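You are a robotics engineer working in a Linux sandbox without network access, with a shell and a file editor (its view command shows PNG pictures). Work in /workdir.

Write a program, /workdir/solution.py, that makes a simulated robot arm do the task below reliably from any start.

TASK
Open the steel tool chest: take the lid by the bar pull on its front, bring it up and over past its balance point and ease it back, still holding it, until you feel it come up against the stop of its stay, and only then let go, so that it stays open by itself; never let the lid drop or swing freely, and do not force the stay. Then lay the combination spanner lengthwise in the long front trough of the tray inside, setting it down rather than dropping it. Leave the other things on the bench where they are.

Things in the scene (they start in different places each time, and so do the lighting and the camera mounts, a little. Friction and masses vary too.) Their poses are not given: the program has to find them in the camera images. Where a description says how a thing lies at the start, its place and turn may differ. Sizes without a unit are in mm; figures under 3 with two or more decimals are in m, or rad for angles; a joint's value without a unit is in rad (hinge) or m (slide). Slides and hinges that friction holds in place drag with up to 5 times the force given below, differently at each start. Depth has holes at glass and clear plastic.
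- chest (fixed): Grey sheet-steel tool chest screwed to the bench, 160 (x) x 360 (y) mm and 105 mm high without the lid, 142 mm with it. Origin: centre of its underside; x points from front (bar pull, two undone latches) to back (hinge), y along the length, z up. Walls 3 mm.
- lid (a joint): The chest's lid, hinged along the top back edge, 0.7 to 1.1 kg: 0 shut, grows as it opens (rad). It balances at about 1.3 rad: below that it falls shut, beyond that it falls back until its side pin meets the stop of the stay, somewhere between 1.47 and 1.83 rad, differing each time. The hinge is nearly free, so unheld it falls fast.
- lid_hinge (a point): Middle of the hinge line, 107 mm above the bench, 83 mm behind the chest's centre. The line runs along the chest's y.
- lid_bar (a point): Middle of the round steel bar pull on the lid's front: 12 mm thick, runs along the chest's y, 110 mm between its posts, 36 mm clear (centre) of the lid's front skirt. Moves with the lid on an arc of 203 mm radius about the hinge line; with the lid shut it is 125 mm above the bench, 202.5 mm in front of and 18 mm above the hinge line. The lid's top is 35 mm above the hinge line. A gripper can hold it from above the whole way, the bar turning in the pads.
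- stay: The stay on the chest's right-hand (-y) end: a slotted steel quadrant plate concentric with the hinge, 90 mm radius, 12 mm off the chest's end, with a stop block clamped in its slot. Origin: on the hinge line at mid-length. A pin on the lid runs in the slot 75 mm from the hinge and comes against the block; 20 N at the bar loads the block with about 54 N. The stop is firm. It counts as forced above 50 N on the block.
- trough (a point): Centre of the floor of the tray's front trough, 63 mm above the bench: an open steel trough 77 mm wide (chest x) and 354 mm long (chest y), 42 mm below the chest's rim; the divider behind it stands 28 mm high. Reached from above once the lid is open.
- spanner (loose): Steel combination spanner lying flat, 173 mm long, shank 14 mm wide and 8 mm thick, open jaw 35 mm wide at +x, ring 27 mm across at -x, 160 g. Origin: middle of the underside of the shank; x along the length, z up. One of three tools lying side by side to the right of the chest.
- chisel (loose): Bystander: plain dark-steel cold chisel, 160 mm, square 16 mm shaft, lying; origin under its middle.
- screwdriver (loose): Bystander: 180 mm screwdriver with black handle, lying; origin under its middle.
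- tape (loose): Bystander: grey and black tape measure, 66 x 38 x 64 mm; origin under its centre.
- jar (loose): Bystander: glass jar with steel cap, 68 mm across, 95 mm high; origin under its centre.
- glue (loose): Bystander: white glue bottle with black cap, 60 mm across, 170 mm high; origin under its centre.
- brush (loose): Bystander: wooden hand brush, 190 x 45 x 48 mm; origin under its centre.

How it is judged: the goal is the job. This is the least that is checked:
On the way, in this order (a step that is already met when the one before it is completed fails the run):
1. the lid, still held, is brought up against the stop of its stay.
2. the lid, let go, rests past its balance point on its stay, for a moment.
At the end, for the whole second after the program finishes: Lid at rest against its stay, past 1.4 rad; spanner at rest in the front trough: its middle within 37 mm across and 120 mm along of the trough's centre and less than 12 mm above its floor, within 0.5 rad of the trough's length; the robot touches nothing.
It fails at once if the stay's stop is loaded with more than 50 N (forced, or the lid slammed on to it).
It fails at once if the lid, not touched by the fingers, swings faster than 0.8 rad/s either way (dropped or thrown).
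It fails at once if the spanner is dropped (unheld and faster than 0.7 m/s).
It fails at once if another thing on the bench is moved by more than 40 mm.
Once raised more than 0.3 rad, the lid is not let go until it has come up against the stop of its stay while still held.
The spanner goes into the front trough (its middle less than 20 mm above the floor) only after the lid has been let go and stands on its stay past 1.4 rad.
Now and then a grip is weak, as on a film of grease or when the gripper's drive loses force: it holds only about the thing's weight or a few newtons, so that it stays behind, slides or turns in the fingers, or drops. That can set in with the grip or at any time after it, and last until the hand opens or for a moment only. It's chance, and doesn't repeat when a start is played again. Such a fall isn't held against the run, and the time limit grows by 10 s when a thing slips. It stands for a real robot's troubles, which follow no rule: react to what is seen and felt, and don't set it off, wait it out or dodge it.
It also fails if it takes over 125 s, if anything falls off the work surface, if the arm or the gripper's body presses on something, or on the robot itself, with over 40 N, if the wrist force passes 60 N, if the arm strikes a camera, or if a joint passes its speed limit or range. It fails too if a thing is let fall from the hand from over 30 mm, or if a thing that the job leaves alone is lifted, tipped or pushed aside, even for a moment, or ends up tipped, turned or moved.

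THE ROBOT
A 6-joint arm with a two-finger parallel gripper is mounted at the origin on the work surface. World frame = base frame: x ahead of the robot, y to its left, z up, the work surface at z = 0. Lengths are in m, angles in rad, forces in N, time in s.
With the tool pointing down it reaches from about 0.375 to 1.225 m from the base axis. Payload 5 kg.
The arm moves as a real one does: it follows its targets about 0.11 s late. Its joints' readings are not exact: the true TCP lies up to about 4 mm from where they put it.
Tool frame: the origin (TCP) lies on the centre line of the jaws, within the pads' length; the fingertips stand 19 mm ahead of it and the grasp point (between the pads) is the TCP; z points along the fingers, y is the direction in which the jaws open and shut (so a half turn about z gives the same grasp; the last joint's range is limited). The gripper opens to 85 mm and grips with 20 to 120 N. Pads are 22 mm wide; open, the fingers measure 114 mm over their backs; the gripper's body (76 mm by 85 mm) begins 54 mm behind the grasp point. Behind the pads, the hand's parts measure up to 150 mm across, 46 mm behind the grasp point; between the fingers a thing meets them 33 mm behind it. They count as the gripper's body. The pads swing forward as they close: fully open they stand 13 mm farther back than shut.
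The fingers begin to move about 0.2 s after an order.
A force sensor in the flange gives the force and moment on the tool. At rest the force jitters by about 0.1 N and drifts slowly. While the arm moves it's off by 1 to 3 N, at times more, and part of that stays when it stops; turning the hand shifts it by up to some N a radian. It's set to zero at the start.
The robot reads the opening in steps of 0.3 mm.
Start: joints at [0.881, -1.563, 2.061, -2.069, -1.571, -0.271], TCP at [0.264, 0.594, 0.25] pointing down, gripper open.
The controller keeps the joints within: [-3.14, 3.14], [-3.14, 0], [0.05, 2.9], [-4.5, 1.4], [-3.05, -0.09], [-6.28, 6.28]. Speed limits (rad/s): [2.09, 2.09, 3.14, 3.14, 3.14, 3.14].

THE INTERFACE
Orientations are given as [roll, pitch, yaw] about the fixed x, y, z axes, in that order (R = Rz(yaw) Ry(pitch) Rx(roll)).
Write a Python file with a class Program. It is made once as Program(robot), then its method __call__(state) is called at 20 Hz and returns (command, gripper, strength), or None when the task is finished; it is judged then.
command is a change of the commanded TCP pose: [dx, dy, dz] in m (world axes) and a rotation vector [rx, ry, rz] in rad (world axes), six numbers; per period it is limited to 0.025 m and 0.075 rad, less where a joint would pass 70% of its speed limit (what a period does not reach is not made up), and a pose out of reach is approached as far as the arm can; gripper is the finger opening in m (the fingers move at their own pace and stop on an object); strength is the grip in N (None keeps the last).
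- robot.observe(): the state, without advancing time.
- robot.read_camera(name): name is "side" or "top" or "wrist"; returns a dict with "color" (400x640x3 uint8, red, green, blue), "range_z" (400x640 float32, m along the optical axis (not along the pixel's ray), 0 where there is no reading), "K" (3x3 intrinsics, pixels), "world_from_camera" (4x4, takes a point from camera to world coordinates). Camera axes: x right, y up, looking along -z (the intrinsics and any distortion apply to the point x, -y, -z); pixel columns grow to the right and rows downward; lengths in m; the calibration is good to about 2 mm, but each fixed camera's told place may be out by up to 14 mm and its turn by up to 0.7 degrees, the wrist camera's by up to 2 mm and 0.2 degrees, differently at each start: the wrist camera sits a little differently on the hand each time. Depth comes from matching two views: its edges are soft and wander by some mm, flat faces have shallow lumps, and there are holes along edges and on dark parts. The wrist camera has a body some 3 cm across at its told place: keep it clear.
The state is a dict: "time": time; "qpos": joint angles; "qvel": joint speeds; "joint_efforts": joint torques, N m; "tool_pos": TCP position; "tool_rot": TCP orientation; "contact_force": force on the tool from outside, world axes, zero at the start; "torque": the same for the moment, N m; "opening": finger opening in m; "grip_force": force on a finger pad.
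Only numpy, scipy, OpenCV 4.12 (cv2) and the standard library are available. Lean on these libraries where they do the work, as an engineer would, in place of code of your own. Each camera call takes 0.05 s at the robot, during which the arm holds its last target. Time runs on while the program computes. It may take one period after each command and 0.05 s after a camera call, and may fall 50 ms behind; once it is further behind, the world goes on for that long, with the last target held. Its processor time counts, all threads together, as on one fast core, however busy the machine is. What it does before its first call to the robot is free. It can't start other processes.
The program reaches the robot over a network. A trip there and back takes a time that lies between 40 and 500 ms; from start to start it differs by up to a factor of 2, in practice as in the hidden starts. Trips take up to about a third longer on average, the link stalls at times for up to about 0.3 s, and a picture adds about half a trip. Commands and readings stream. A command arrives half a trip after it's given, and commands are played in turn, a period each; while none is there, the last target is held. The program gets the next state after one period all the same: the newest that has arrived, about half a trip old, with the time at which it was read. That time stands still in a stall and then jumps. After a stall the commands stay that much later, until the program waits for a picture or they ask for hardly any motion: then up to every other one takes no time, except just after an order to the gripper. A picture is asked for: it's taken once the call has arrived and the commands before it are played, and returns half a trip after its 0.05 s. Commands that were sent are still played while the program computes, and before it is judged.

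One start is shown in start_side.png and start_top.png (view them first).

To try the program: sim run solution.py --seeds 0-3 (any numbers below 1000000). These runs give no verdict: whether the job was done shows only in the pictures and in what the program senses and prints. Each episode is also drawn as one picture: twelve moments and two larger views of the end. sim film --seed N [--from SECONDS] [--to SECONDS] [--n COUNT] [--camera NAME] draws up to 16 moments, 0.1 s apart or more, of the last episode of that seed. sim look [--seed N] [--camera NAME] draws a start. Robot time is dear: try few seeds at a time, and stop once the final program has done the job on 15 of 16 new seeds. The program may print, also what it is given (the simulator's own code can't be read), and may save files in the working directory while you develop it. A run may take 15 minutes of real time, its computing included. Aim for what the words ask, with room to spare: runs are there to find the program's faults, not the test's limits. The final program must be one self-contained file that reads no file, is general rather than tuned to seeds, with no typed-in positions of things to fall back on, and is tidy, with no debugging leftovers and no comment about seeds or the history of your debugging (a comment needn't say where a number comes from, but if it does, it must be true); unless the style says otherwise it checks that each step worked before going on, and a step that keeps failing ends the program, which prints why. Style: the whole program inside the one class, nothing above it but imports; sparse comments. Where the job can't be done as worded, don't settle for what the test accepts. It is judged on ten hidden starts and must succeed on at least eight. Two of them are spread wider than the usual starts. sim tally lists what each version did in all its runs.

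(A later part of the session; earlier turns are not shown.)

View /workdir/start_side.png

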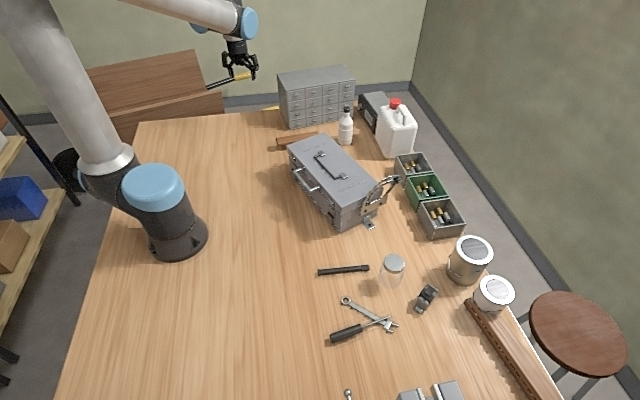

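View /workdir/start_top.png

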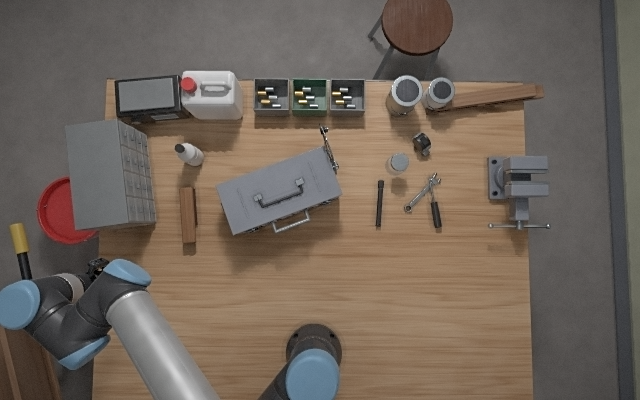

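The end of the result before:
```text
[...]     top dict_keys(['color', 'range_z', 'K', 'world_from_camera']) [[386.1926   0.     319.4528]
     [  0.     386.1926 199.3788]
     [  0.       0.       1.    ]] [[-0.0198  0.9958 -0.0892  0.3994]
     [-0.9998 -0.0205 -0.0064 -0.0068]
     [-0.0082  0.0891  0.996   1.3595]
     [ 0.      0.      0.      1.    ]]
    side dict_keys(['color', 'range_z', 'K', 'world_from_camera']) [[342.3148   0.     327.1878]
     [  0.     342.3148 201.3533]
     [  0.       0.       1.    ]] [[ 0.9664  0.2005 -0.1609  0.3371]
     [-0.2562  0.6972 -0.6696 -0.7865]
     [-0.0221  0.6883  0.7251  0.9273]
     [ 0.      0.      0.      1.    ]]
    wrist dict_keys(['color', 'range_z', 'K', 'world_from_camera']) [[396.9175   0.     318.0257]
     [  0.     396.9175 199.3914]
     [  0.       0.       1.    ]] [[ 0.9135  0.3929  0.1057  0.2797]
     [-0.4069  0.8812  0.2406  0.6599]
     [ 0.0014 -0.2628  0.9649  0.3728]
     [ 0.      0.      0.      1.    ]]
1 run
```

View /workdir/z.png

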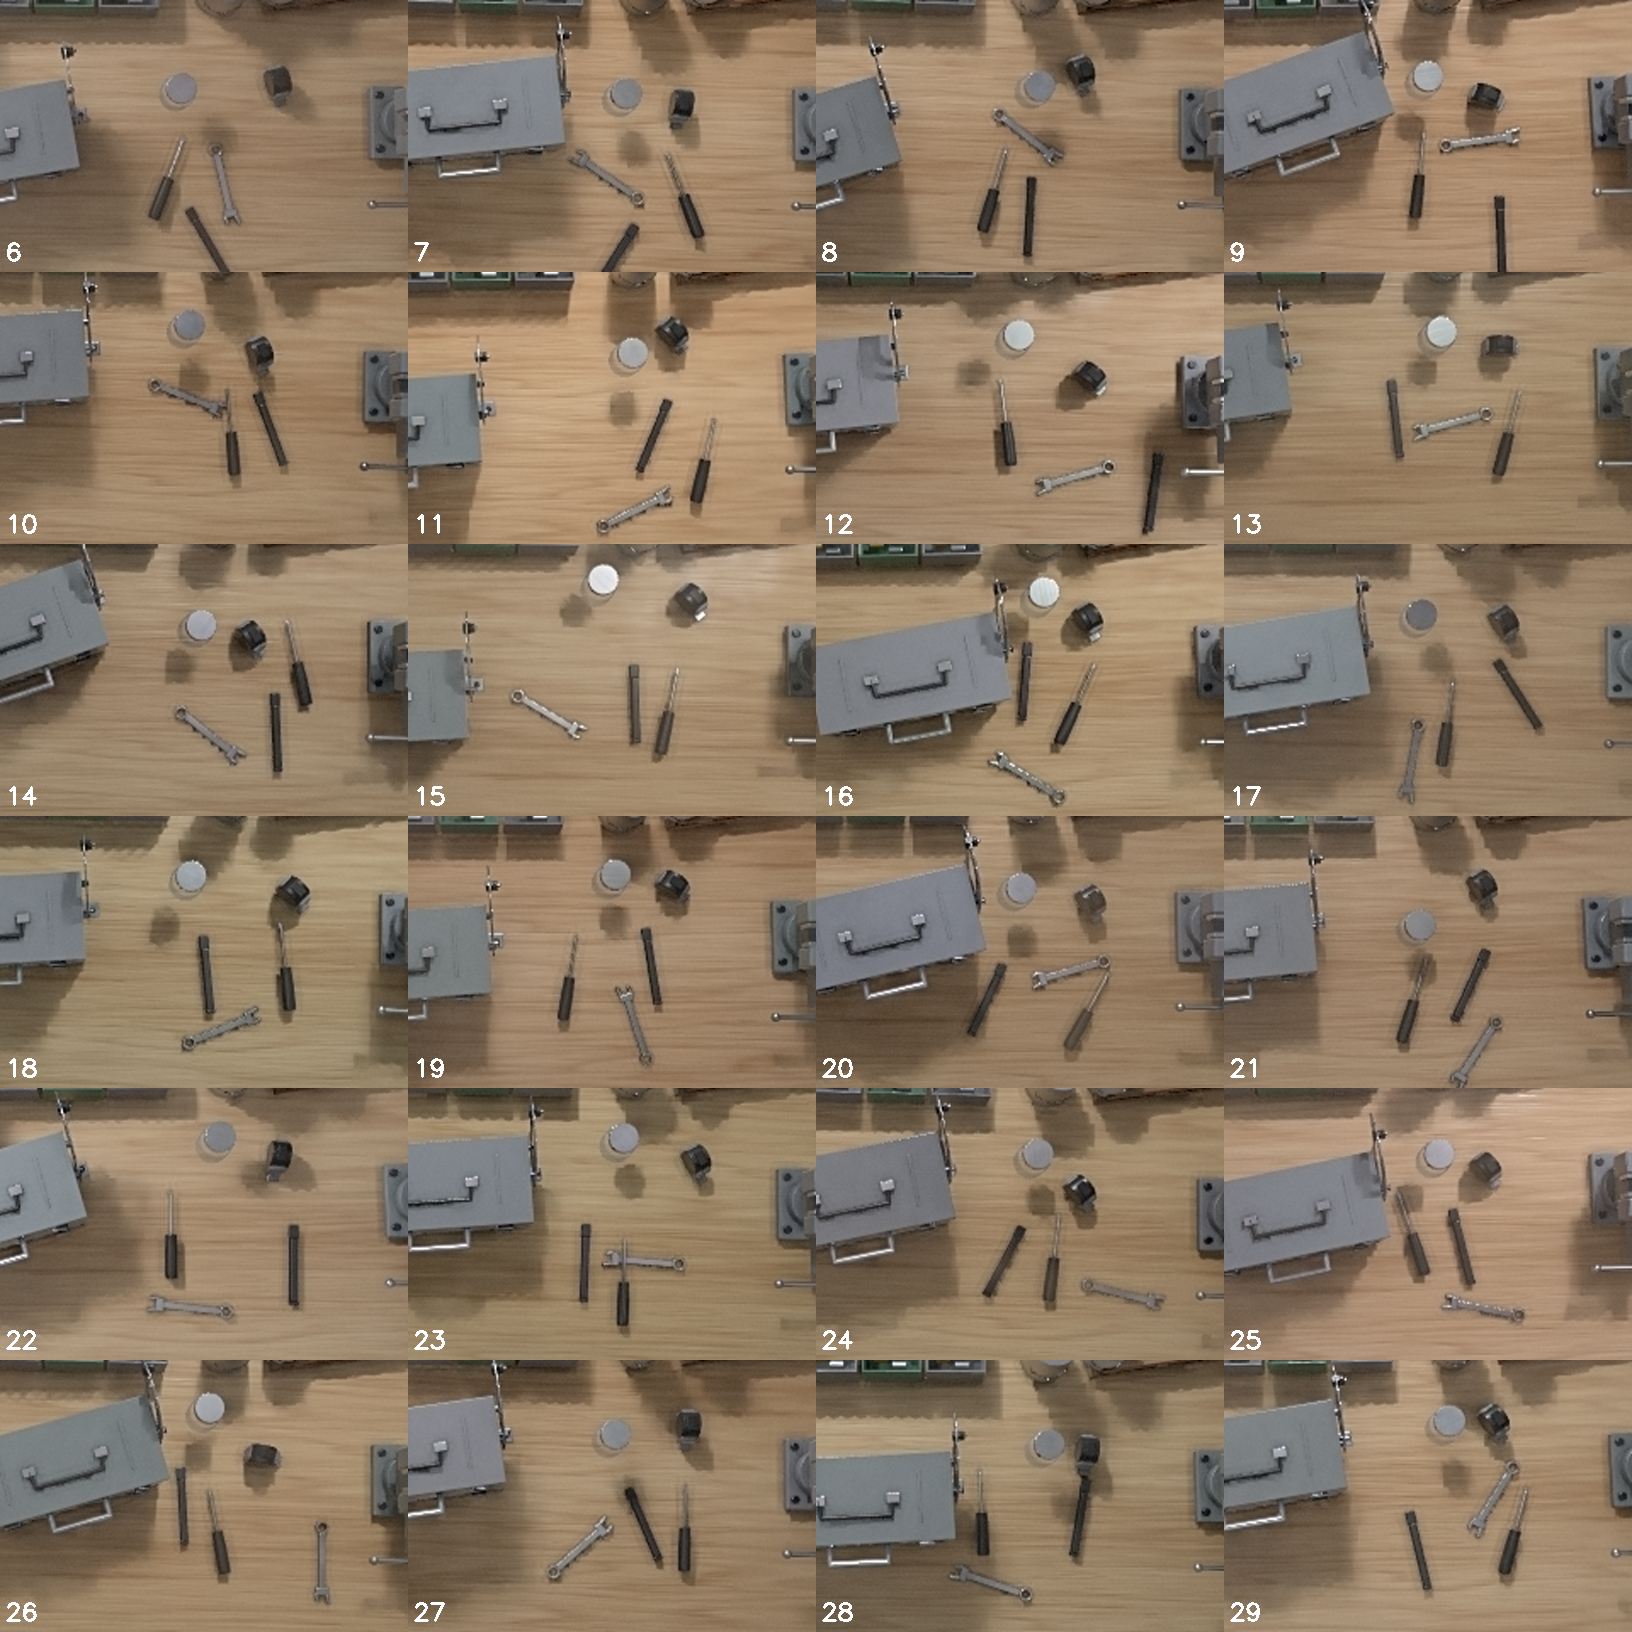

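```bash
cd /workdir; cat > u.py <<'E'
import numpy as np,cv2,pickle
np.set_printoptions(precision=4,suppress=True,linewidth=160)
def cloud(c):
    K=c['K'];z=c['range_z'];v,u=np.indices(z.shape)
    p=np.stack([(u-K[0,2])/K[0,0]*z,-(v-K[1,2])/K[1,1]*z,-z],-1)
    T=c['world_from_camera'];P=p@T[:3,:3].T+T[:3,3];P[z==0]=np.nan;return P
def hm(c,lo,hi):
    h=cloud(c)[...,2];im=cv2.applyColorMap(np.uint8(np.clip(np.nan_to_num((h-lo)/(hi-lo)),0,1)*255),cv2.COLORMAP_TURBO);im[np.isnan(h)]=0;return im
E
python3 -c "
from u import *
o=pickle.load(open('d/p0.pkl','rb'))
cv2.imwrite('z.png',np.vstack([np.hstack([o[n]['color'][...,::-1],hm(o[n],-.02,.18),hm(o[n],-.02,.03)]) for n in ('top','side','wrist')]))
from scipy.spatial.transform import Rotation as R
T=np.eye(4);T[:3,:3]=R.from_euler('xyz',o['st']['tool_rot']).as_matrix();T[:3,3]=o['st']['tool_pos'];print(np.linalg.inv(T)@o['wrist']['world_from_camera'])
"
```

View /workdir/z.png

```text
[[-0.0002  0.9648  0.2629  0.0666]
 [ 1.      0.0006 -0.0013 -0.0128]
 [-0.0014  0.2629 -0.9648 -0.1225]
 [ 0.      0.      0.      1.    ]]
```

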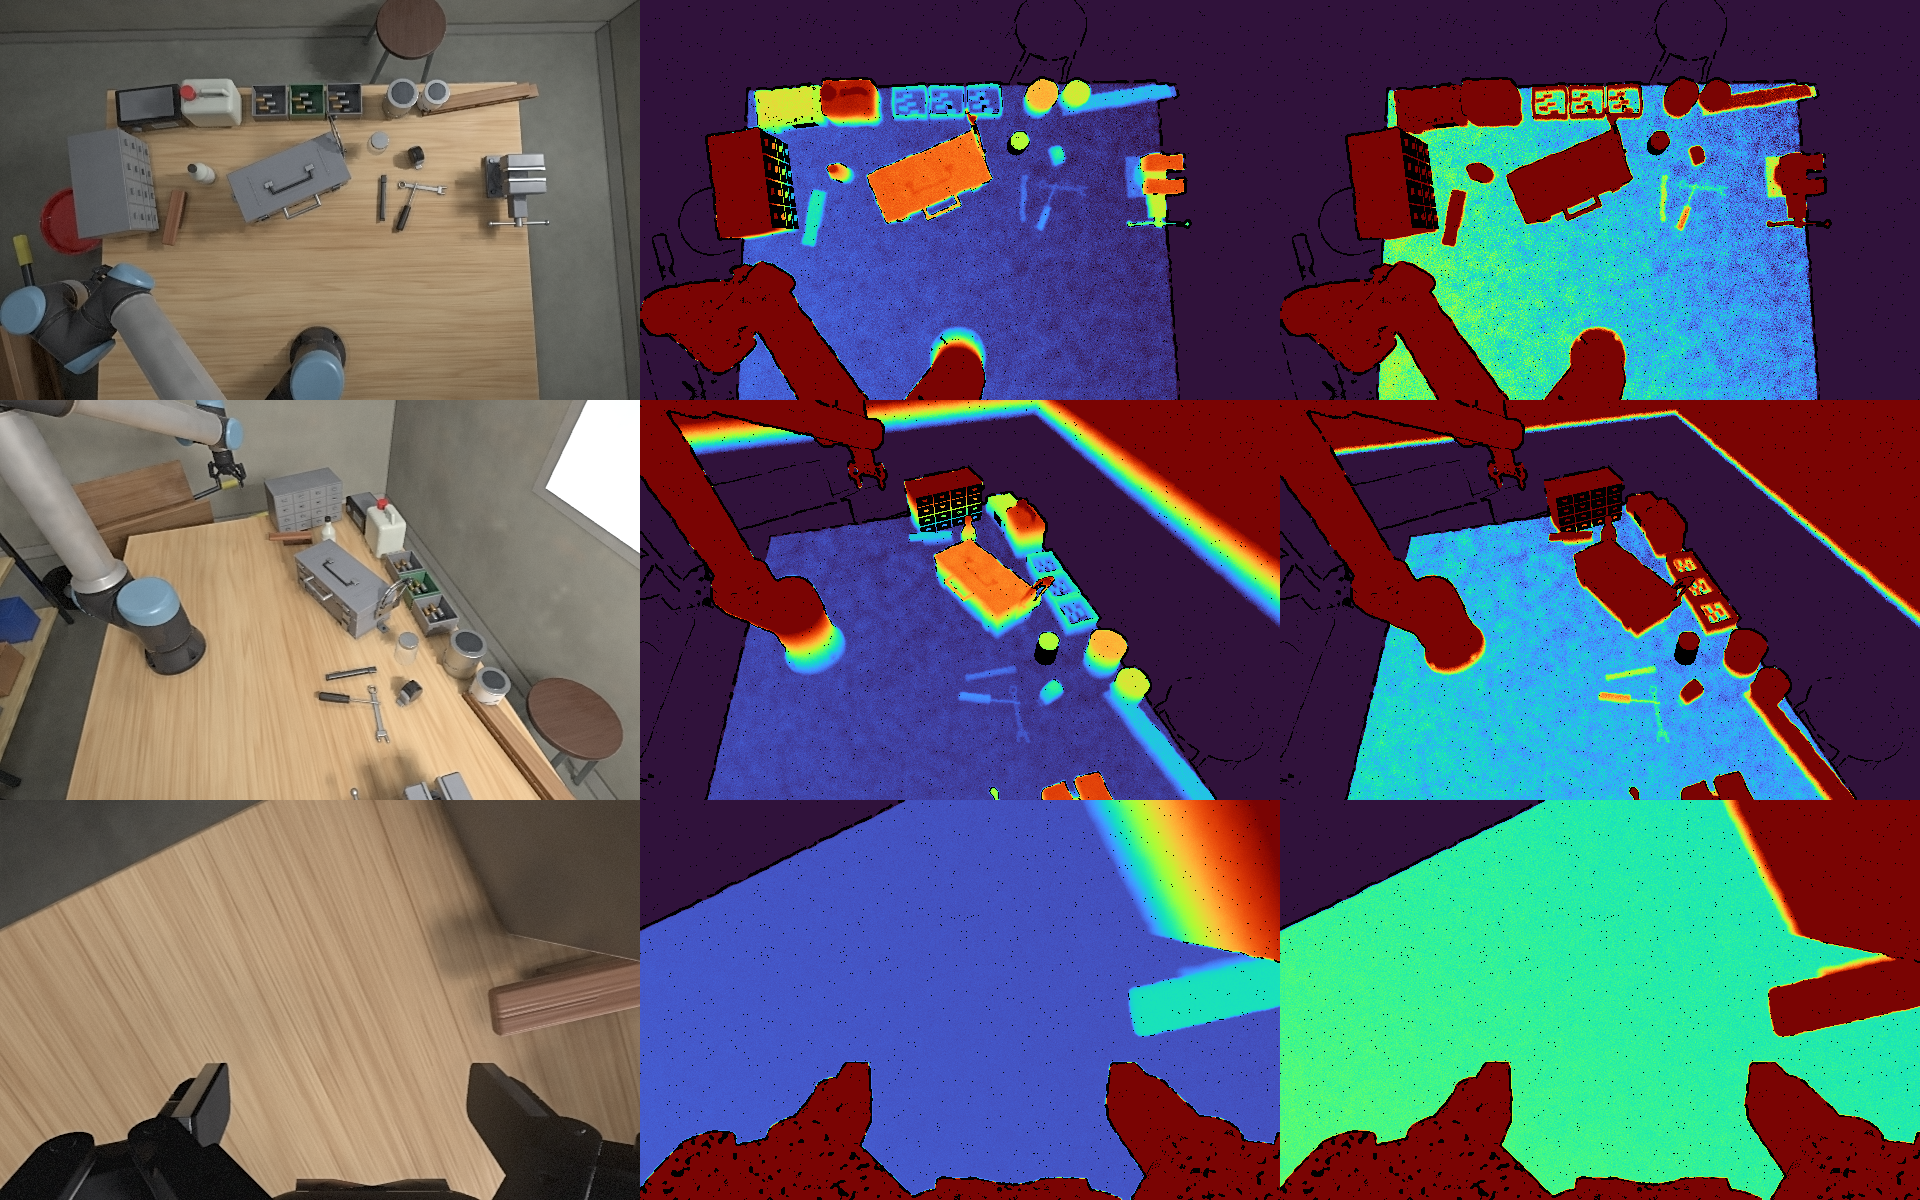

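```bash
cd /workdir; cat > p1.py <<'E'
import numpy as np, pickle, cv2
from scipy.spatial.transform import Rotation
class Program:
    def __init__(self, robot):
        self.robot=robot; self.state=robot.observe()
        self.pos=np.array(self.state['tool_pos']); self.yaw=self.state['tool_rot'][2]
        self.jaw=0.085; self.steps=self.run(); self.pics=[]; self.log=[]
    def __call__(self, st):
        self.state=st; self.log.append((st,self.pos.copy(),self.yaw))
        return next(self.steps,None)
    def step(self,pos=None,yaw=None):
        pos=self.pos if pos is None else np.array(pos,float); yaw=self.yaw if yaw is None else yaw
        c=np.r_[pos-self.pos,0,0,yaw-self.yaw]; self.pos,self.yaw=pos,yaw
        return c,self.jaw,40
    def move(self,pos,yaw,speed=.3):
        p0,y0=self.pos,self.yaw
        n=int(max(np.linalg.norm(pos-p0)/speed,abs(yaw-y0)/1.2,.2)*1.57/.05)+1
        for i in range(1,n+1):
            s=.5-.5*np.cos(np.pi*i/n); yield self.step(p0+s*(pos-p0),y0+s*(yaw-y0))
        for i in range(8): yield self.step()
    def pic(self,n):
        c=self.robot.read_camera(n); c['name']=n; c['st']=self.robot.observe(); self.pics.append(c); return c
    def run(self):
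        c=self.pic('top'); self.pic('side')
        K=c['K'];z=c['range_z'];v,u=np.indices(z.shape);T=c['world_from_camera']
        P=np.stack([(u-K[0,2])/K[0,0]*z,-(v-K[1,2])/K[1,1]*z,-z],-1)@T[:3,:3].T+T[:3,3]
        m=cv2.morphologyEx(np.uint8(abs(P[...,2]-.145)<.025),cv2.MORPH_CLOSE,np.ones((3,3)))
        m=cv2.morphologyEx(m,cv2.MORPH_OPEN,np.ones((9,9)))
        n,L=cv2.connectedComponents(m); best=None
        for i in range(1,n):
            (x,y),(w,h),a=cv2.minAreaRect(np.float32(P[(L==i)&(z>0)][:,:2]))
            if w>h: w,h,a=h,w,a+90
            e=abs(w-.166)+abs(h-.366)
            if best is None or e<best[0]: best=(e,x,y,(np.radians(a)+np.pi/2)%np.pi-np.pi/2)
        print(best); _,x,y,a=best
        ex=np.array([np.cos(a),np.sin(a),0]); C=np.array([x,y,0])
        self.jaw=.028
        yield from self.move(np.array([.42,.3,.3]),a+np.pi/2)
        yield from self.move(C-.06*ex+[0,0,.3],a+np.pi/2); self.pic('wrist')
        yield from self.move(C-.12*ex+[0,0,.2],a+np.pi/2); self.pic('wrist'); self.pic('side')
        yield from self.move(C-.12*ex+[0,0,.3],a+np.pi/2)
        yield from self.move(np.array([.52,-.38,.42]),np.pi/2); self.pic('wrist')
        yield from self.move(np.array([.55,-.38,.2]),np.pi/2); self.pic('wrist'); self.pic('side')
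        yield from self.move(np.array([.55,-.38,.14]),0); self.pic('wrist'); self.pic('side')
        pickle.dump((self.pics,self.log),open('d/p1_%d.pkl'%(x*1e4),'wb'))
E
sim run p1.py --seeds 1;sim run p1.py --seeds 8; ls d
python3 -c "
from u import *
import glob
for k,f in enumerate(sorted(glob.glob('d/p1*'))):
  p,l=pickle.load(open(f,'rb'))
  w=[c for c in p if c['name']=='wrist']
  cv2.imwrite(f'z{k}.png',np.vstack([np.hstack([c['color'][...,::-1],hm(c,*r)]) for c,r in zip(w,[(.1,.16)]*2+[(-.005,.025)]*3)]))
"
```

View /workdir/z0.png

View /workdir/z1.png

```text
seed 1: ran (19.02 s)
  peaks (forces smoothed over 0.04 s; joint_speed as a share of its limit): {'wrist_N': 1.84, 'joint_speed': 0.39}
  printed:
    (0.022255366325378417, 0.5878740549087524, 0.09418189525604248, np.float64(0.38637946701099324))
seed 1 drawn, picture: /workdir/pics/film_2_1.png
1 run
seed 8: ran (17.27 s)
  peaks (forces smoothed over 0.04 s; joint_speed as a share of its limit): {'wrist_N': 1.86, 'joint_speed': 0.37}
  printed:
    (0.01832294988632202, 0.5225430130958557, 0.16348469257354736, np.float64(0.31854922009986586))
seed 8 drawn, picture: /workdir/pics/film_3_8.png
1 run
p0.pkl
p1_5225.pkl
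p1_5878.pkl
```

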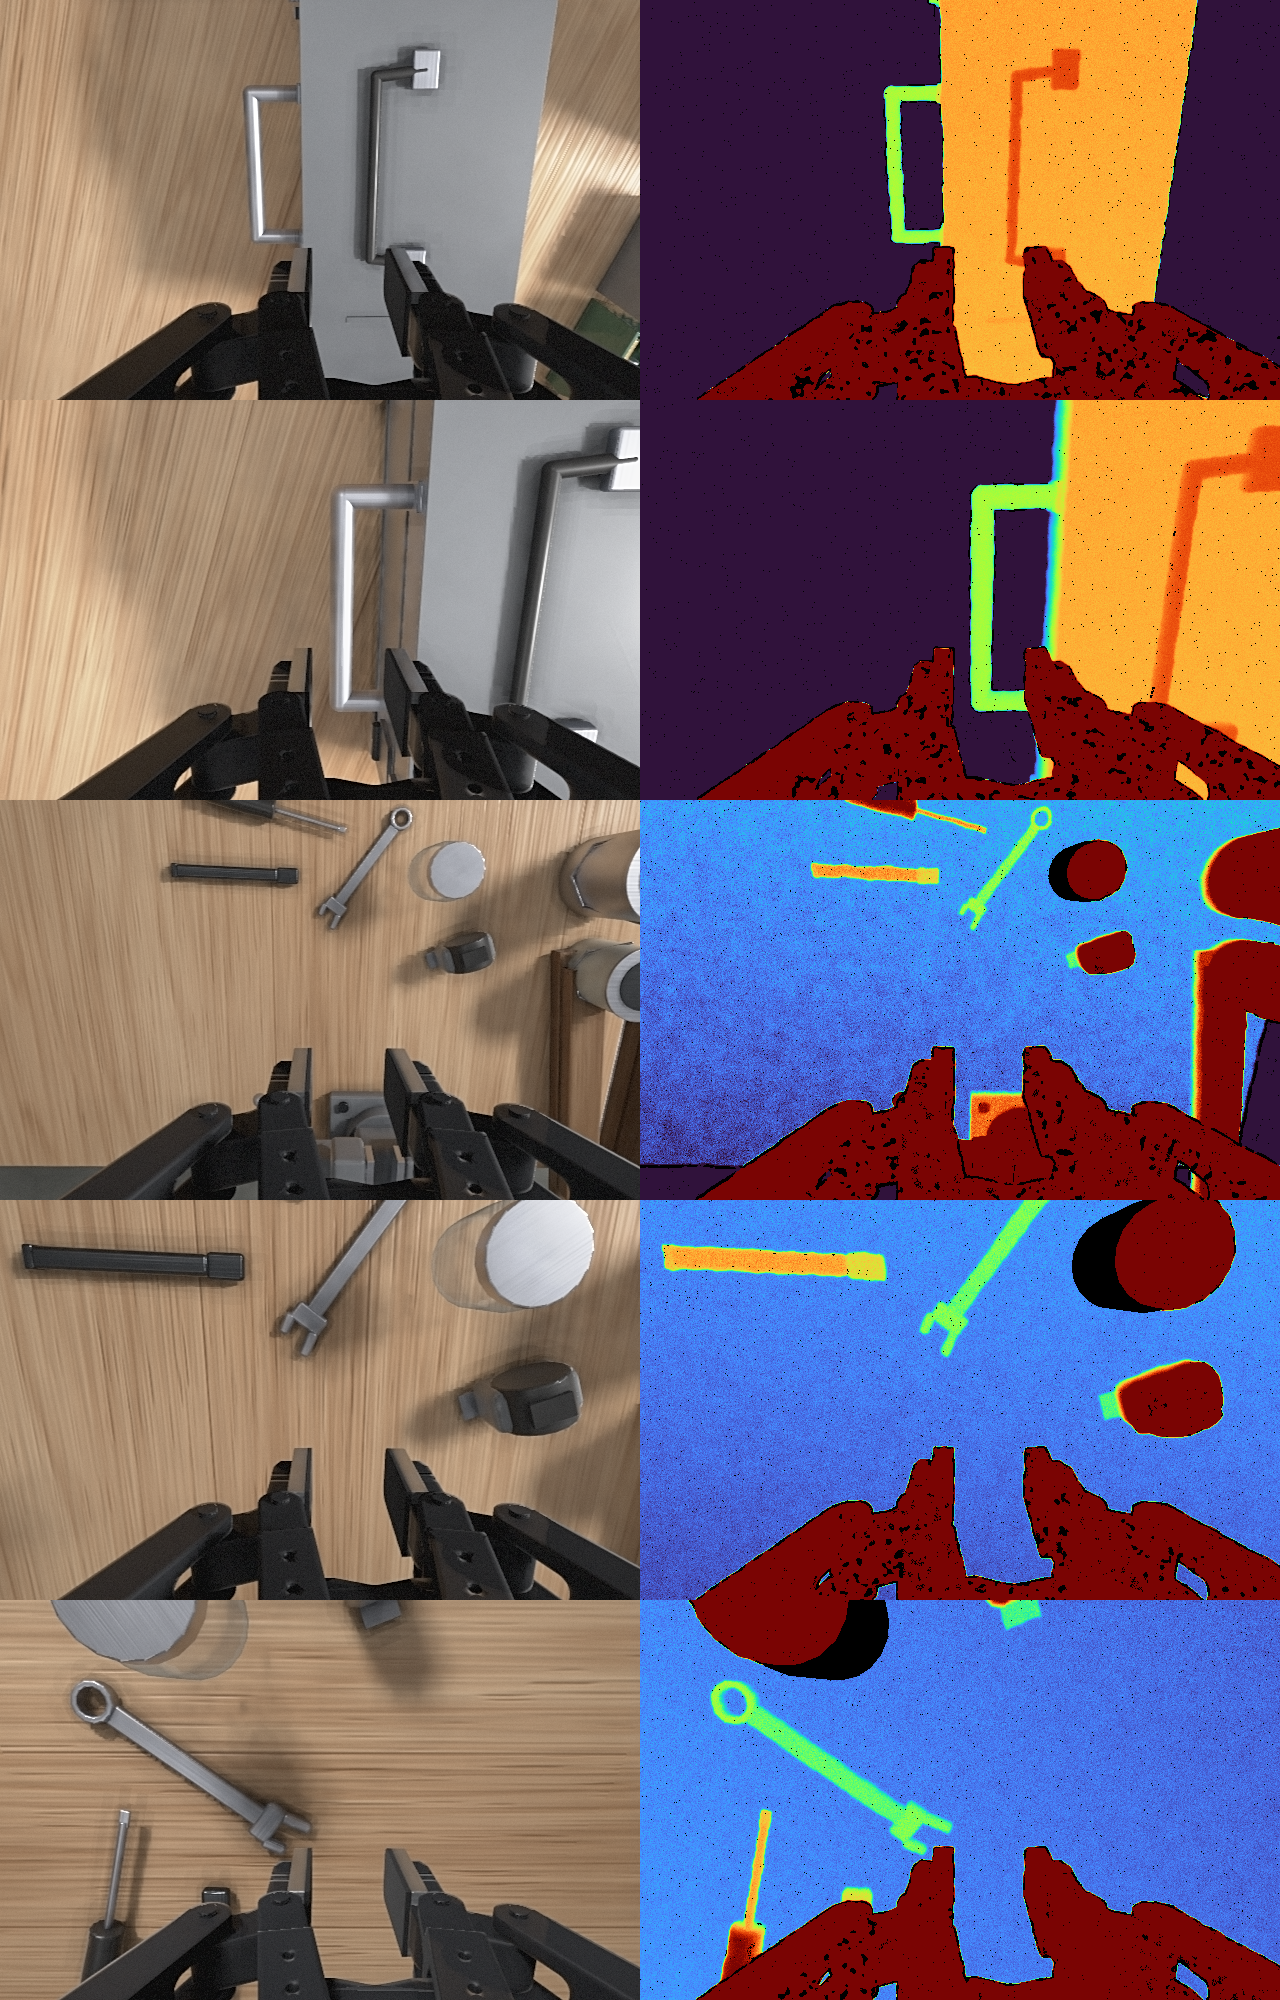

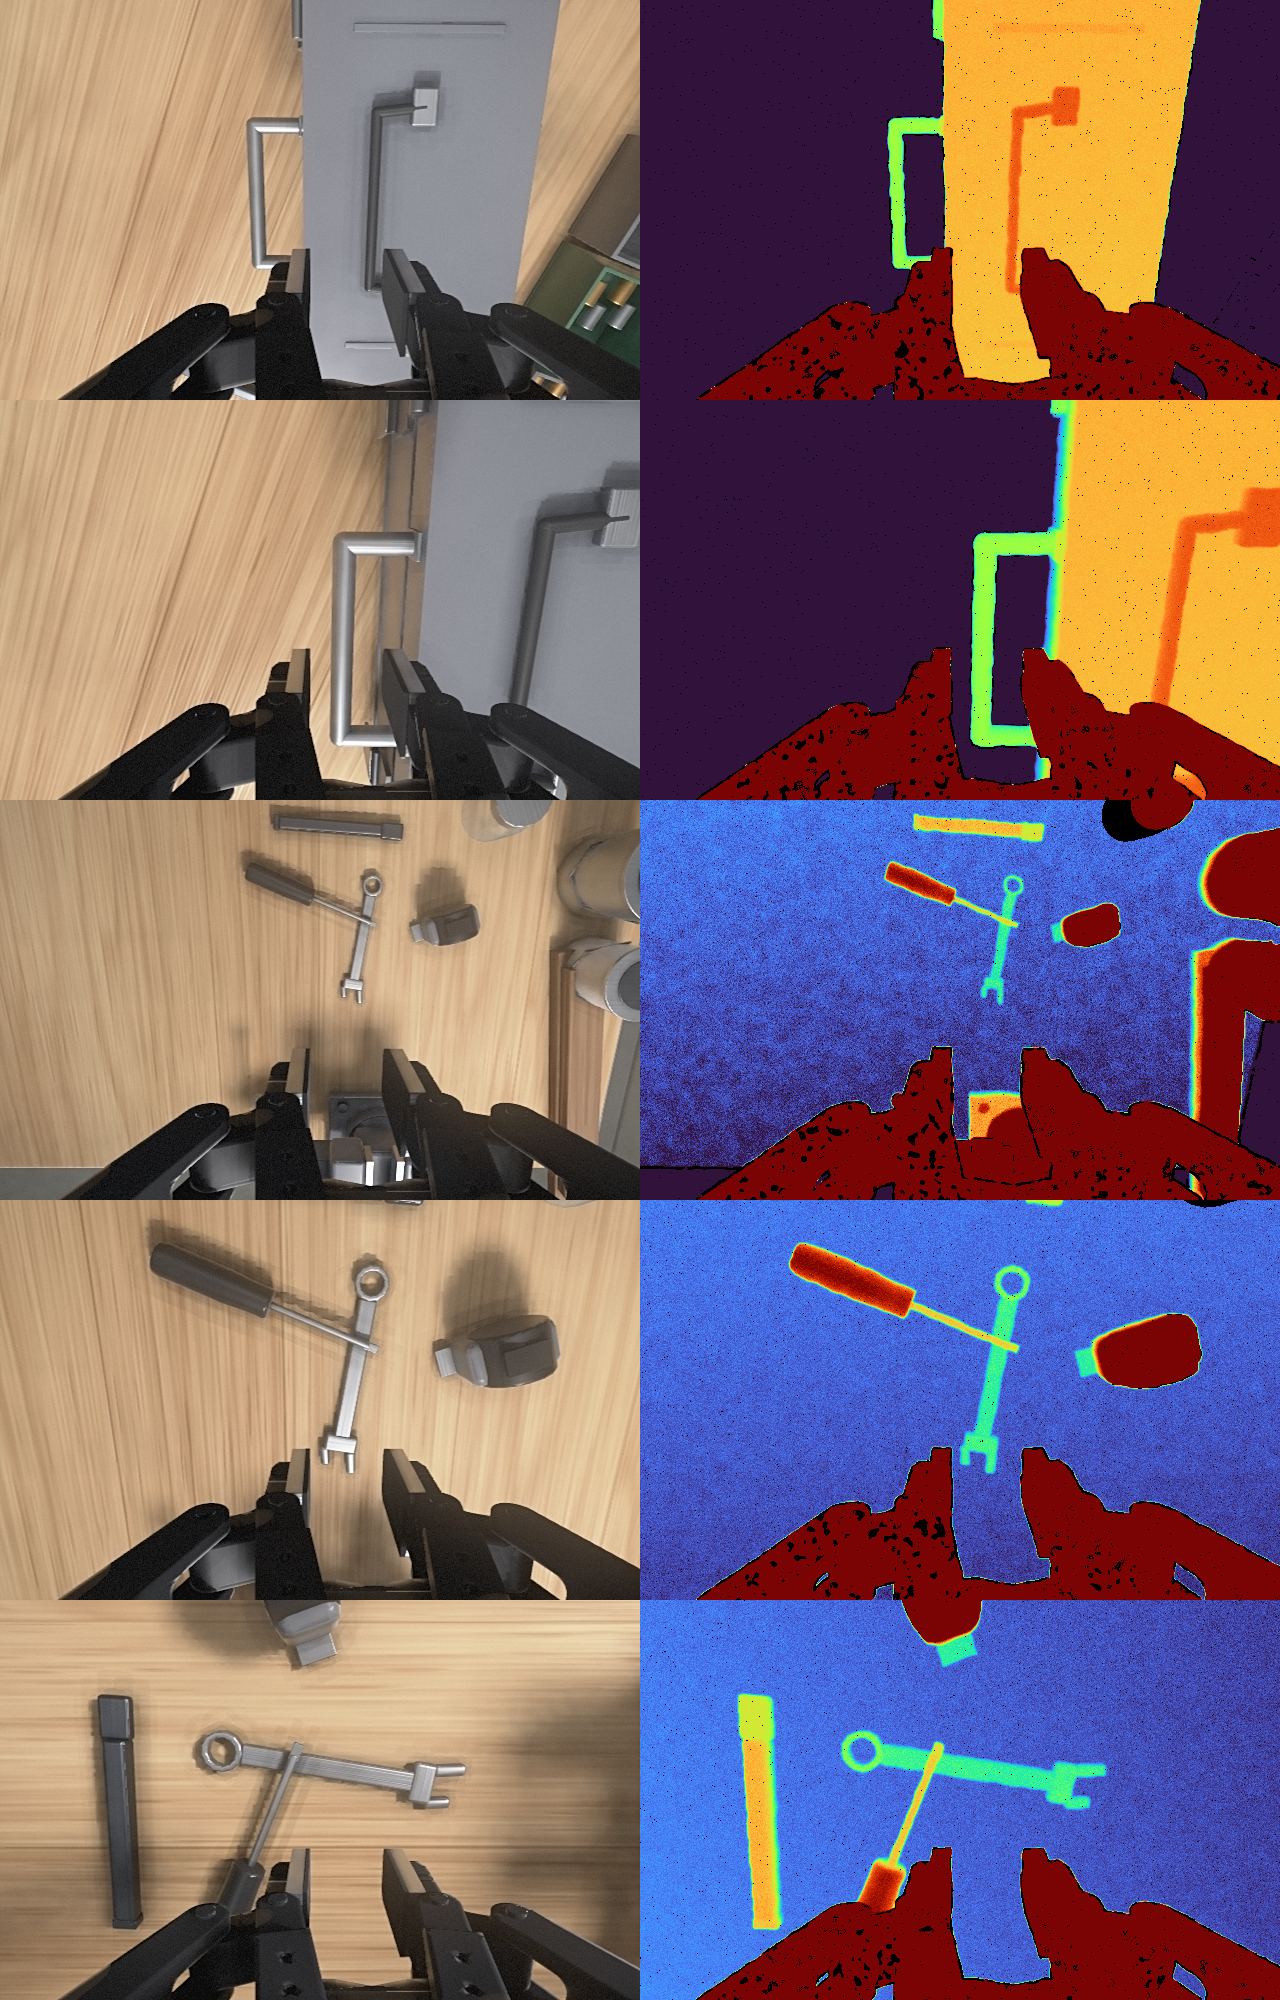

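```bash
cd /workdir; ls . d; python3 -c "import matplotlib; print(matplotlib.__version__)"; cat > a1.py <<'E'
from u import *
from scipy.spatial.transform import Rotation as R
import glob
ims=[]
for f in sorted(glob.glob('d/p1*')):
  p,l=pickle.load(open(f,'rb'))
  w=[c for c in p if c['name']=='wrist']
  for c in w:
    P=cloud(c);m=abs(P[...,2])<.006
    Q=P[m];co=np.linalg.lstsq(np.c_[Q[:,:2]-c['st']['tool_pos'][:2],np.ones(len(Q))],Q[:,2],rcond=None)[0]
    print(c['st']['tool_pos'],c['st']['contact_force'],'plane',co,'lid',np.nanmedian(P[abs(P[...,2]-.142)<.005][:,2]))
  c=w[4];P=cloud(c);h=P[...,2]-(P[...,:2]-c['st']['tool_pos'][:2])@co[:2]-co[2]
  m=np.uint8((h>.004)&(h<.011));m=cv2.morphologyEx(cv2.morphologyEx(m,cv2.MORPH_CLOSE,np.ones((3,3))),cv2.MORPH_OPEN,np.ones((6,6)))
  n,L,S,_=cv2.connectedComponentsWithStats(cv2.dilate(m,np.ones((19,19))));i=1+S[1:,4].argmax()
  Q=P[(L==i)&(m>0)];Q=Q[~np.isnan(Q[:,0])][:,:2];mu=Q.mean(0);V=np.linalg.svd(Q-mu,full_matrices=False)[2]
  q=(Q-mu)@V.T;print('extent',q.min(0),q.max(0))
  A=(P[...,:2]-mu)@V.T
  for x in np.arange(-.1,.1,.005):
    s=(abs(q[:,0]-x)<.001)
    k=(abs(A[...,0]-x)<.002)&(L==i)&(m>0)
    if s.any(): print(round(x*1e3),np.round(1e3*np.array([q[s,1].min(),q[s,1].max(),abs(q[s,1]).min(),np.nanpercentile(h[k],75)]),1))
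  print('shaft',np.histogram(h[(abs(A[...,0])<.05)&(abs(A[...,1])<.03)&(h>.011)],np.arange(.011,.02,.001)))
  T=R.from_euler('xyz',c['st']['tool_rot']).as_matrix();G=(P-c['st']['tool_pos'])@T
  G=G[(c['range_z']>0)&(c['range_z']<.17)&(np.indices(h.shape)[0]>230)]
  for z in np.arange(.022,-.07,-.004):
    s=abs(G[:,2]-z)<.002
    if s.sum()>20: print('hand',round(z*1e3),np.round(1e3*np.percentile(G[s,1],[.5,99.5]),1),np.round(1e3*np.percentile(G[s,0],99),1), np.round(1e3*np.percentile(G[s&(G[:,1]<0),1],98) if (s&(G[:,1]<0)).any() else 0,1),np.round(1e3*np.percentile(G[s&(G[:,1]>0),1],10),1))
  print(c['st']['opening'])
t=np.array([s['time'] for s,_,_ in l]);print(np.diff(t)[:80])
for s,p_,y in l[30:110:3]: print(round(s['time'],2),s['tool_pos'],p_,s['contact_force'],s['opening'])
E
python3 a1.py 2>&1 | grep -v -i warn
```

```text
.:
d
p0.py
p1.py
pics
start_side.png
start_top.png
u.py
z.png
z0.png
z1.png

d:
p0.pkl
p1_5225.pkl
p1_5878.pkl
[0.4656 0.1447 0.3   ] [ 5.841  -0.4666 -0.4073] plane [-0.0033  0.005  -0.0001] lid 0.1416791601813553
[0.4086 0.1259 0.2   ] [ 5.8576 -1.1075  0.3189] plane [-0.003   0.0055 -0.0004] lid 0.14142877340786536
[ 0.52 -0.38  0.42] [ 2.6316 -0.79   -0.3062] plane [0.0019 0.0075 0.0003] lid 0.1423184962785703
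[ 0.55 -0.38  0.2 ] [ 3.2932 -0.9077  0.4082] plane [ 0.0016  0.0076 -0.0003] lid 0.14326366020928713
[ 0.55 -0.38  0.14] [-3.1388  8.2948  0.5181] plane [-0.0013  0.0042 -0.0005] lid 0.14222092024166344
extent [-0.0853 -0.0153] [0.0888 0.0194]
-85 [-1.4  2.4  1.4 10. ]
-80 [-9.9 13.2  0.2  9.6]
-75 [-12.8  14.2   5.9   9.9]
-70 [-13.3  16.4   6.2   9.7]
-65 [-12.   13.7   3.5   9.8]
-60 [-8.2  8.   0.   9.6]
-55 [-7.1  7.6  0.1  8.3]
-50 [-6.5  7.5  0.1  8.4]
-45 [-6.8  8.5  0.1  8.4]
-40 [-6.8  8.3  0.3  8.1]
-35 [-6.6  8.5  0.   8.1]
-30 [-6.1  8.4  0.1  8.2]
-25 [-6.3  8.7  0.1  8.3]
-20 [-6.1  9.   0.   8.4]
-15 [-6.4  8.4  0.1  8.4]
-10 [-6.3  9.9  0.1  8.4]
-5 [-6.2  9.1  0.   8.3]
0 [-6.5  8.4  0.1  8.3]
5 [-6.3  8.5  0.   8.3]
10 [-5.6  9.5  0.   8.2]
15 [-5.2  9.3  0.   8.4]
20 [-5.8  9.1  0.3  8.4]
25 [-6.4  9.   0.   8.4]
30 [-6.   9.2  0.2  8.3]
35 [-5.8  9.4  0.   8.4]
40 [-6.   9.6  0.   8.3]
45 [-5.1  9.1  0.1  8.3]
50 [-6.1  8.6  0.2  8.3]
55 [-12.2  12.7   0.1   9.1]
60 [-12.6  16.9   0.1   9.4]
65 [-12.5  14.7   0.1   9.2]
70 [-12.8  19.4   0.3   8.7]
75 [-13.8  18.2   3.7   8.9]
80 [-15.2  16.4   4.4   8.6]
85 [-15.3  -6.1   6.1   8.3]
shaft (array([0, 0, 0, 0, 0, 0, 0, 0]), array([0.011, 0.012, 0.013, 0.014, 0.015, 0.016, 0.017, 0.018, 0.019]))
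hand 22 [-40.3 103.5] 7.7 -15.0 14.1
hand 18 [-61.5  69.3] 9.4 -13.8 13.4
hand 14 [-79.9  79.3] 10.8 -14.9 13.0
hand 10 [-60.3  77.3] 11.0 -15.1 13.0
hand 6 [-57.1  73.4] 10.9 -15.4 13.0
hand 2 [-64.7  77.8] 10.9 -15.1 12.9
hand -2 [-49.8  70.6] 11.0 -15.0 12.9
hand -6 [-52.4  51.7] 11.1 -14.9 12.9
hand -10 [-51.8  75.4] 11.1 -15.2 12.9
hand -14 [-59.5  63.4] 11.1 -15.1 12.9
hand -18 [-56.5  66.6] 11.2 -15.3 13.0
hand -22 [-57.6  68.5] 13.0 -15.5 14.1
hand -26 [-57.1  57.3] 13.5 -16.7 14.4
hand -30 [-51.5  54.3] 13.2 -16.9 14.7
hand -34 [-49.9  48.9] 13.3 -17.2 15.6
hand -38 [-50.9  48.4] 12.3 -18.0 23.0
hand -42 [-58.9  54.2] 14.7 -13.7 14.9
hand -46 [-60.9  53.1] 16.8 -14.0 11.7
hand -50 [-57.2  53.1] 17.2 -13.6 11.5
hand -54 [-58.3  52.3] 17.3 -4.0 8.2
hand -58 [-59.5  49.4] 17.3 -1.0 4.2
hand -62 [-59.5  47. ] 17.5 -5.2 9.2
hand -66 [-22.8  20.3] 17.6 -11.3 9.4
0.028016
[0.5323 0.0716 0.3   ] [2.6007 5.5266 0.5831] plane [-0.0035  0.004  -0.0016] lid 0.14043749991266577
[0.4767 0.049  0.2   ] [2.9328 5.0486 0.3389] plane [-0.0044  0.0052 -0.0017] lid 0.1405226786429876
[ 0.52 -0.38  0.42] [ 2.2602  2.9055 -0.3164] plane [-0.0004  0.0069 -0.0018] lid 0.14218813094606875
[ 0.55 -0.38  0.2 ] [2.1952 2.546  0.5174] plane [-0.0009  0.007  -0.0016] lid 0.14265551408879446
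[ 0.55 -0.38  0.14] [-7.9059 -0.4882  0.5567] plane [-0.0015  0.0066 -0.0016] lid 0.14230826769406668
extent [-0.0842 -0.0186] [0.0911 0.0155]
-85 [8.6 9.8 8.6 1.4]
-80 [ 7.3 14.5  7.3  7.7]
-75 [-17.   15.2   5.8   8.7]
-70 [-17.5  14.6   5.4   8.9]
-65 [-18.6  13.8   0.2   8.7]
-60 [-16.4  12.8   0.2   9. ]
-55 [-15.2  13.    0.3   9.4]
-50 [-15.7  12.6   0.1   9.3]
-45 [-8.7  6.3  0.1  8.5]
-40 [-7.8  6.   0.   8.4]
-35 [-8.7  6.5  0.   8.4]
-30 [-8.   6.6  0.2  8.1]
-25 [-9.   6.7  0.1  8. ]
-20 [-9.4  6.6  0.   8.2]
-15 [-8.2  6.5  0.   8.2]
-10 [-7.7  6.6  0.   8.2]
-5 [-8.4  6.7  0.1  8.2]
0 [-8.7  6.7  0.2  8.4]
5 [-8.5  6.6  0.3  8.3]
10 [-8.6  6.9  0.1  8.4]
15 [-8.9  6.6  0.1  8.3]
20 [-8.2  6.2  0.1  8.4]
25 [-8.3  6.5  0.1  8.3]
30 [-8.5  0.5  0.3  8.3]
35 [ 2.4  6.2  2.4 13.1]
40 [-8.1  7.   0.   8.2]
45 [-7.8  7.2  0.   8.3]
50 [-9.   7.   0.   8.3]
55 [-7.2  6.9  0.   8.2]
60 [-8.1  6.8  0.3  8.4]
65 [-7.4  6.9  0.2  8.7]
70 [-11.   11.3   0.9  10. ]
75 [-14.2  13.5   7.1   9.9]
80 [-14.9  13.    8.1   9.8]
85 [-14.3  10.9   4.    9.8]
90 [-7.7  6.4  0.2 10. ]
shaft (array([ 30,  37,  98, 140, 195,  88,   5,   0]), array([0.011, 0.012, 0.013, 0.014, 0.015, 0.016, 0.017, 0.018, 0.019]))
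hand 22 [-45.7  61. ] 7.5 -15.9 13.2
hand 18 [-55.5  90.4] 8.9 -6.2 12.4
hand 14 [-66.4  45. ] 10.4 -15.7 12.2
hand 10 [-69.4  66. ] 10.5 -15.6 12.4
hand 6 [-43.1  69.7] 10.6 -15.5 12.3
hand 2 [-57.6  66.6] 10.6 -15.7 12.2
hand -2 [-73.2  71.5] 10.6 -15.6 12.2
hand -6 [-57.4  66. ] 10.6 -15.6 12.2
hand -10 [-61.2  72.9] 10.6 -15.5 12.2
hand -14 [-68.6  63.3] 10.6 -15.4 12.2
hand -18 [-54.5  63. ] 10.7 -15.7 12.4
hand -22 [-69.1  60.8] 12.6 -15.6 13.8
hand -26 [-61.5  54.8] 13.1 -17.5 14.0
hand -30 [-50.3  53.7] 12.8 -17.2 14.3
hand -34 [-50.9  47.8] 12.7 -17.4 15.5
hand -38 [-52.5  48.7] 11.9 -18.6 23.1
hand -42 [-59.4  55.2] 14.4 -14.9 16.0
hand -46 [-56.8  54. ] 16.5 -13.8 11.2
hand -50 [-60.2  53.1] 16.8 -14.2 11.1
hand -54 [-58.7  52.4] 16.9 -3.4 7.8
hand -58 [-60.2  49.6] 16.9 -1.0 4.2
hand -62 [-59.7  46.7] 17.1 -11.6 9.0
hand -66 [-23.4  19.9] 17.2 -11.7 8.7
0.028016
[0.8667 0.0333 0.05   0.0667 0.05   0.05   0.05   0.05   0.0416 0.0584 0.05   0.05   0.05   0.05   0.05   0.05   0.05   0.05   0.05   0.05   0.05   0.05
 0.0416 0.0584 0.05   0.05   0.05   0.05   0.0416 0.05   0.0584 0.05   0.05   0.05   0.05   0.0416 0.0584 0.05   0.05   0.05   0.05   0.05   0.0416 0.0584
 0.05   0.05   0.0416 0.0584 0.05   0.0333 0.0667 0.05   0.05   0.0416 0.0417 0.0583 0.0417 0.0667 0.05   0.0416 0.0584 0.05   0.0416 0.0584 0.05   0.05
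 0.05   0.05   0.05   0.0333 0.0583 0.0584 0.05   0.05   0.05   0.0416 0.0584 0.0333 0.0667 0.55  ]
2.31 [0.3669 0.401  0.283 ] [0.4096 0.3197 0.2967] [3.6298 3.7405 1.2057] 0.028016
2.47 [0.3854 0.3658 0.289 ] [0.4173 0.305  0.2992] [ 2.6871  2.9576 -0.0527] 0.028016
2.61 [0.3998 0.3386 0.2935] [0.42 0.3  0.3 ] [2.4624 4.7594 1.5651] 0.028016
2.77 [0.4117 0.316  0.2973] [0.42 0.3  0.3 ] [2.1193 4.6004 0.8544] 0.028016
2.92 [0.4181 0.3037 0.2994] [0.42 0.3  0.3 ] [2.4998 4.4222 0.0011] 0.028016
3.07 [0.4199 0.3003 0.3   ] [0.4204 0.2992 0.3   ] [2.382  5.1588 0.2606] 0.028016
3.22 [0.42 0.3  0.3 ] [0.426  0.2879 0.3   ] [2.816  5.711  0.2429] 0.028016
3.37 [0.42 0.3  0.3 ] [0.4376 0.2642 0.3   ] [2.4375 5.7344 0.2664] 0.028016
3.51 [0.4215 0.297  0.3   ] [0.4539 0.231  0.3   ] [ 1.4426  6.6306 -0.0501] 0.028016
3.65 [0.4278 0.2842 0.3   ] [0.4729 0.1924 0.3   ] [ 2.2043  6.2868 -1.5013] 0.028016
3.81 [0.441  0.2576 0.3   ] [0.4923 0.153  0.3   ] [ 2.4296  5.6686 -0.1182] 0.028016
3.96 [0.4579 0.2235 0.3   ] [0.5097 0.1176 0.3   ] [ 1.1202  6.0067 -2.5224] 0.028016
4.12 [0.4781 0.1827 0.3   ] [0.5231 0.0904 0.3   ] [3.4437 4.9877 1.0698] 0.028016
4.27 [0.497  0.1442 0.3   ] [0.5308 0.0747 0.3   ] [4.1014 4.5696 0.3134] 0.028016
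4.42 [0.5133 0.1108 0.3   ] [0.5323 0.0716 0.3   ] [3.5575 4.1356 0.7789] 0.028016
4.57 [0.5252 0.0864 0.3   ] [0.5323 0.0716 0.3   ] [4.0049 4.5829 0.3926] 0.028016
4.7 [0.5308 0.0747 0.3   ] [0.5323 0.0716 0.3   ] [ 3.2704  3.8654 -0.5735] 0.028016
5.36 [0.5323 0.0716 0.3   ] [0.5291 0.0703 0.2943] [2.7337 5.7253 0.2851] 0.028016
5.52 [0.5323 0.0716 0.3   ] [0.5144 0.0643 0.2677] [2.9453 5.1248 0.4726] 0.028016
5.67 [0.5319 0.0713 0.2992] [0.4947 0.0563 0.2323] [3.1894 5.2226 1.319 ] 0.028016
5.82 [0.5243 0.068  0.2853] [0.4799 0.0503 0.2057] [3.0104 5.6302 0.7287] 0.028016
5.97 [0.508  0.0614 0.2558] [0.4767 0.049  0.2   ] [1.4162 4.9294 0.1416] 0.028016
6.1 [0.4917 0.0549 0.2266] [0.4767 0.049  0.2   ] [ 2.2074  5.5473 -0.0347] 0.028016
6.27 [0.4785 0.0499 0.2034] [0.4767 0.049  0.2   ] [ 1.9621  5.1008 -0.4417] 0.028016
7.41 [0.4767 0.049  0.2   ] [0.4767 0.049  0.2079] [3.0138 5.0206 0.5128] 0.028016
7.56 [0.4767 0.049  0.2   ] [0.4767 0.049  0.2429] [3.0959 5.0487 0.3728] 0.028016
7.7 [0.4766 0.049  0.2009] [0.4767 0.049  0.2827] [ 3.0543  4.675  -0.9516] 0.028016
Traceback (most recent call last):
  File "<string>", line 1, in <module>
    import matplotlib; print(matplotlib.__version__)
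    ^^^^^^^^^^^^^^^^^
ModuleNotFoundError: No module named 'matplotlib'
```

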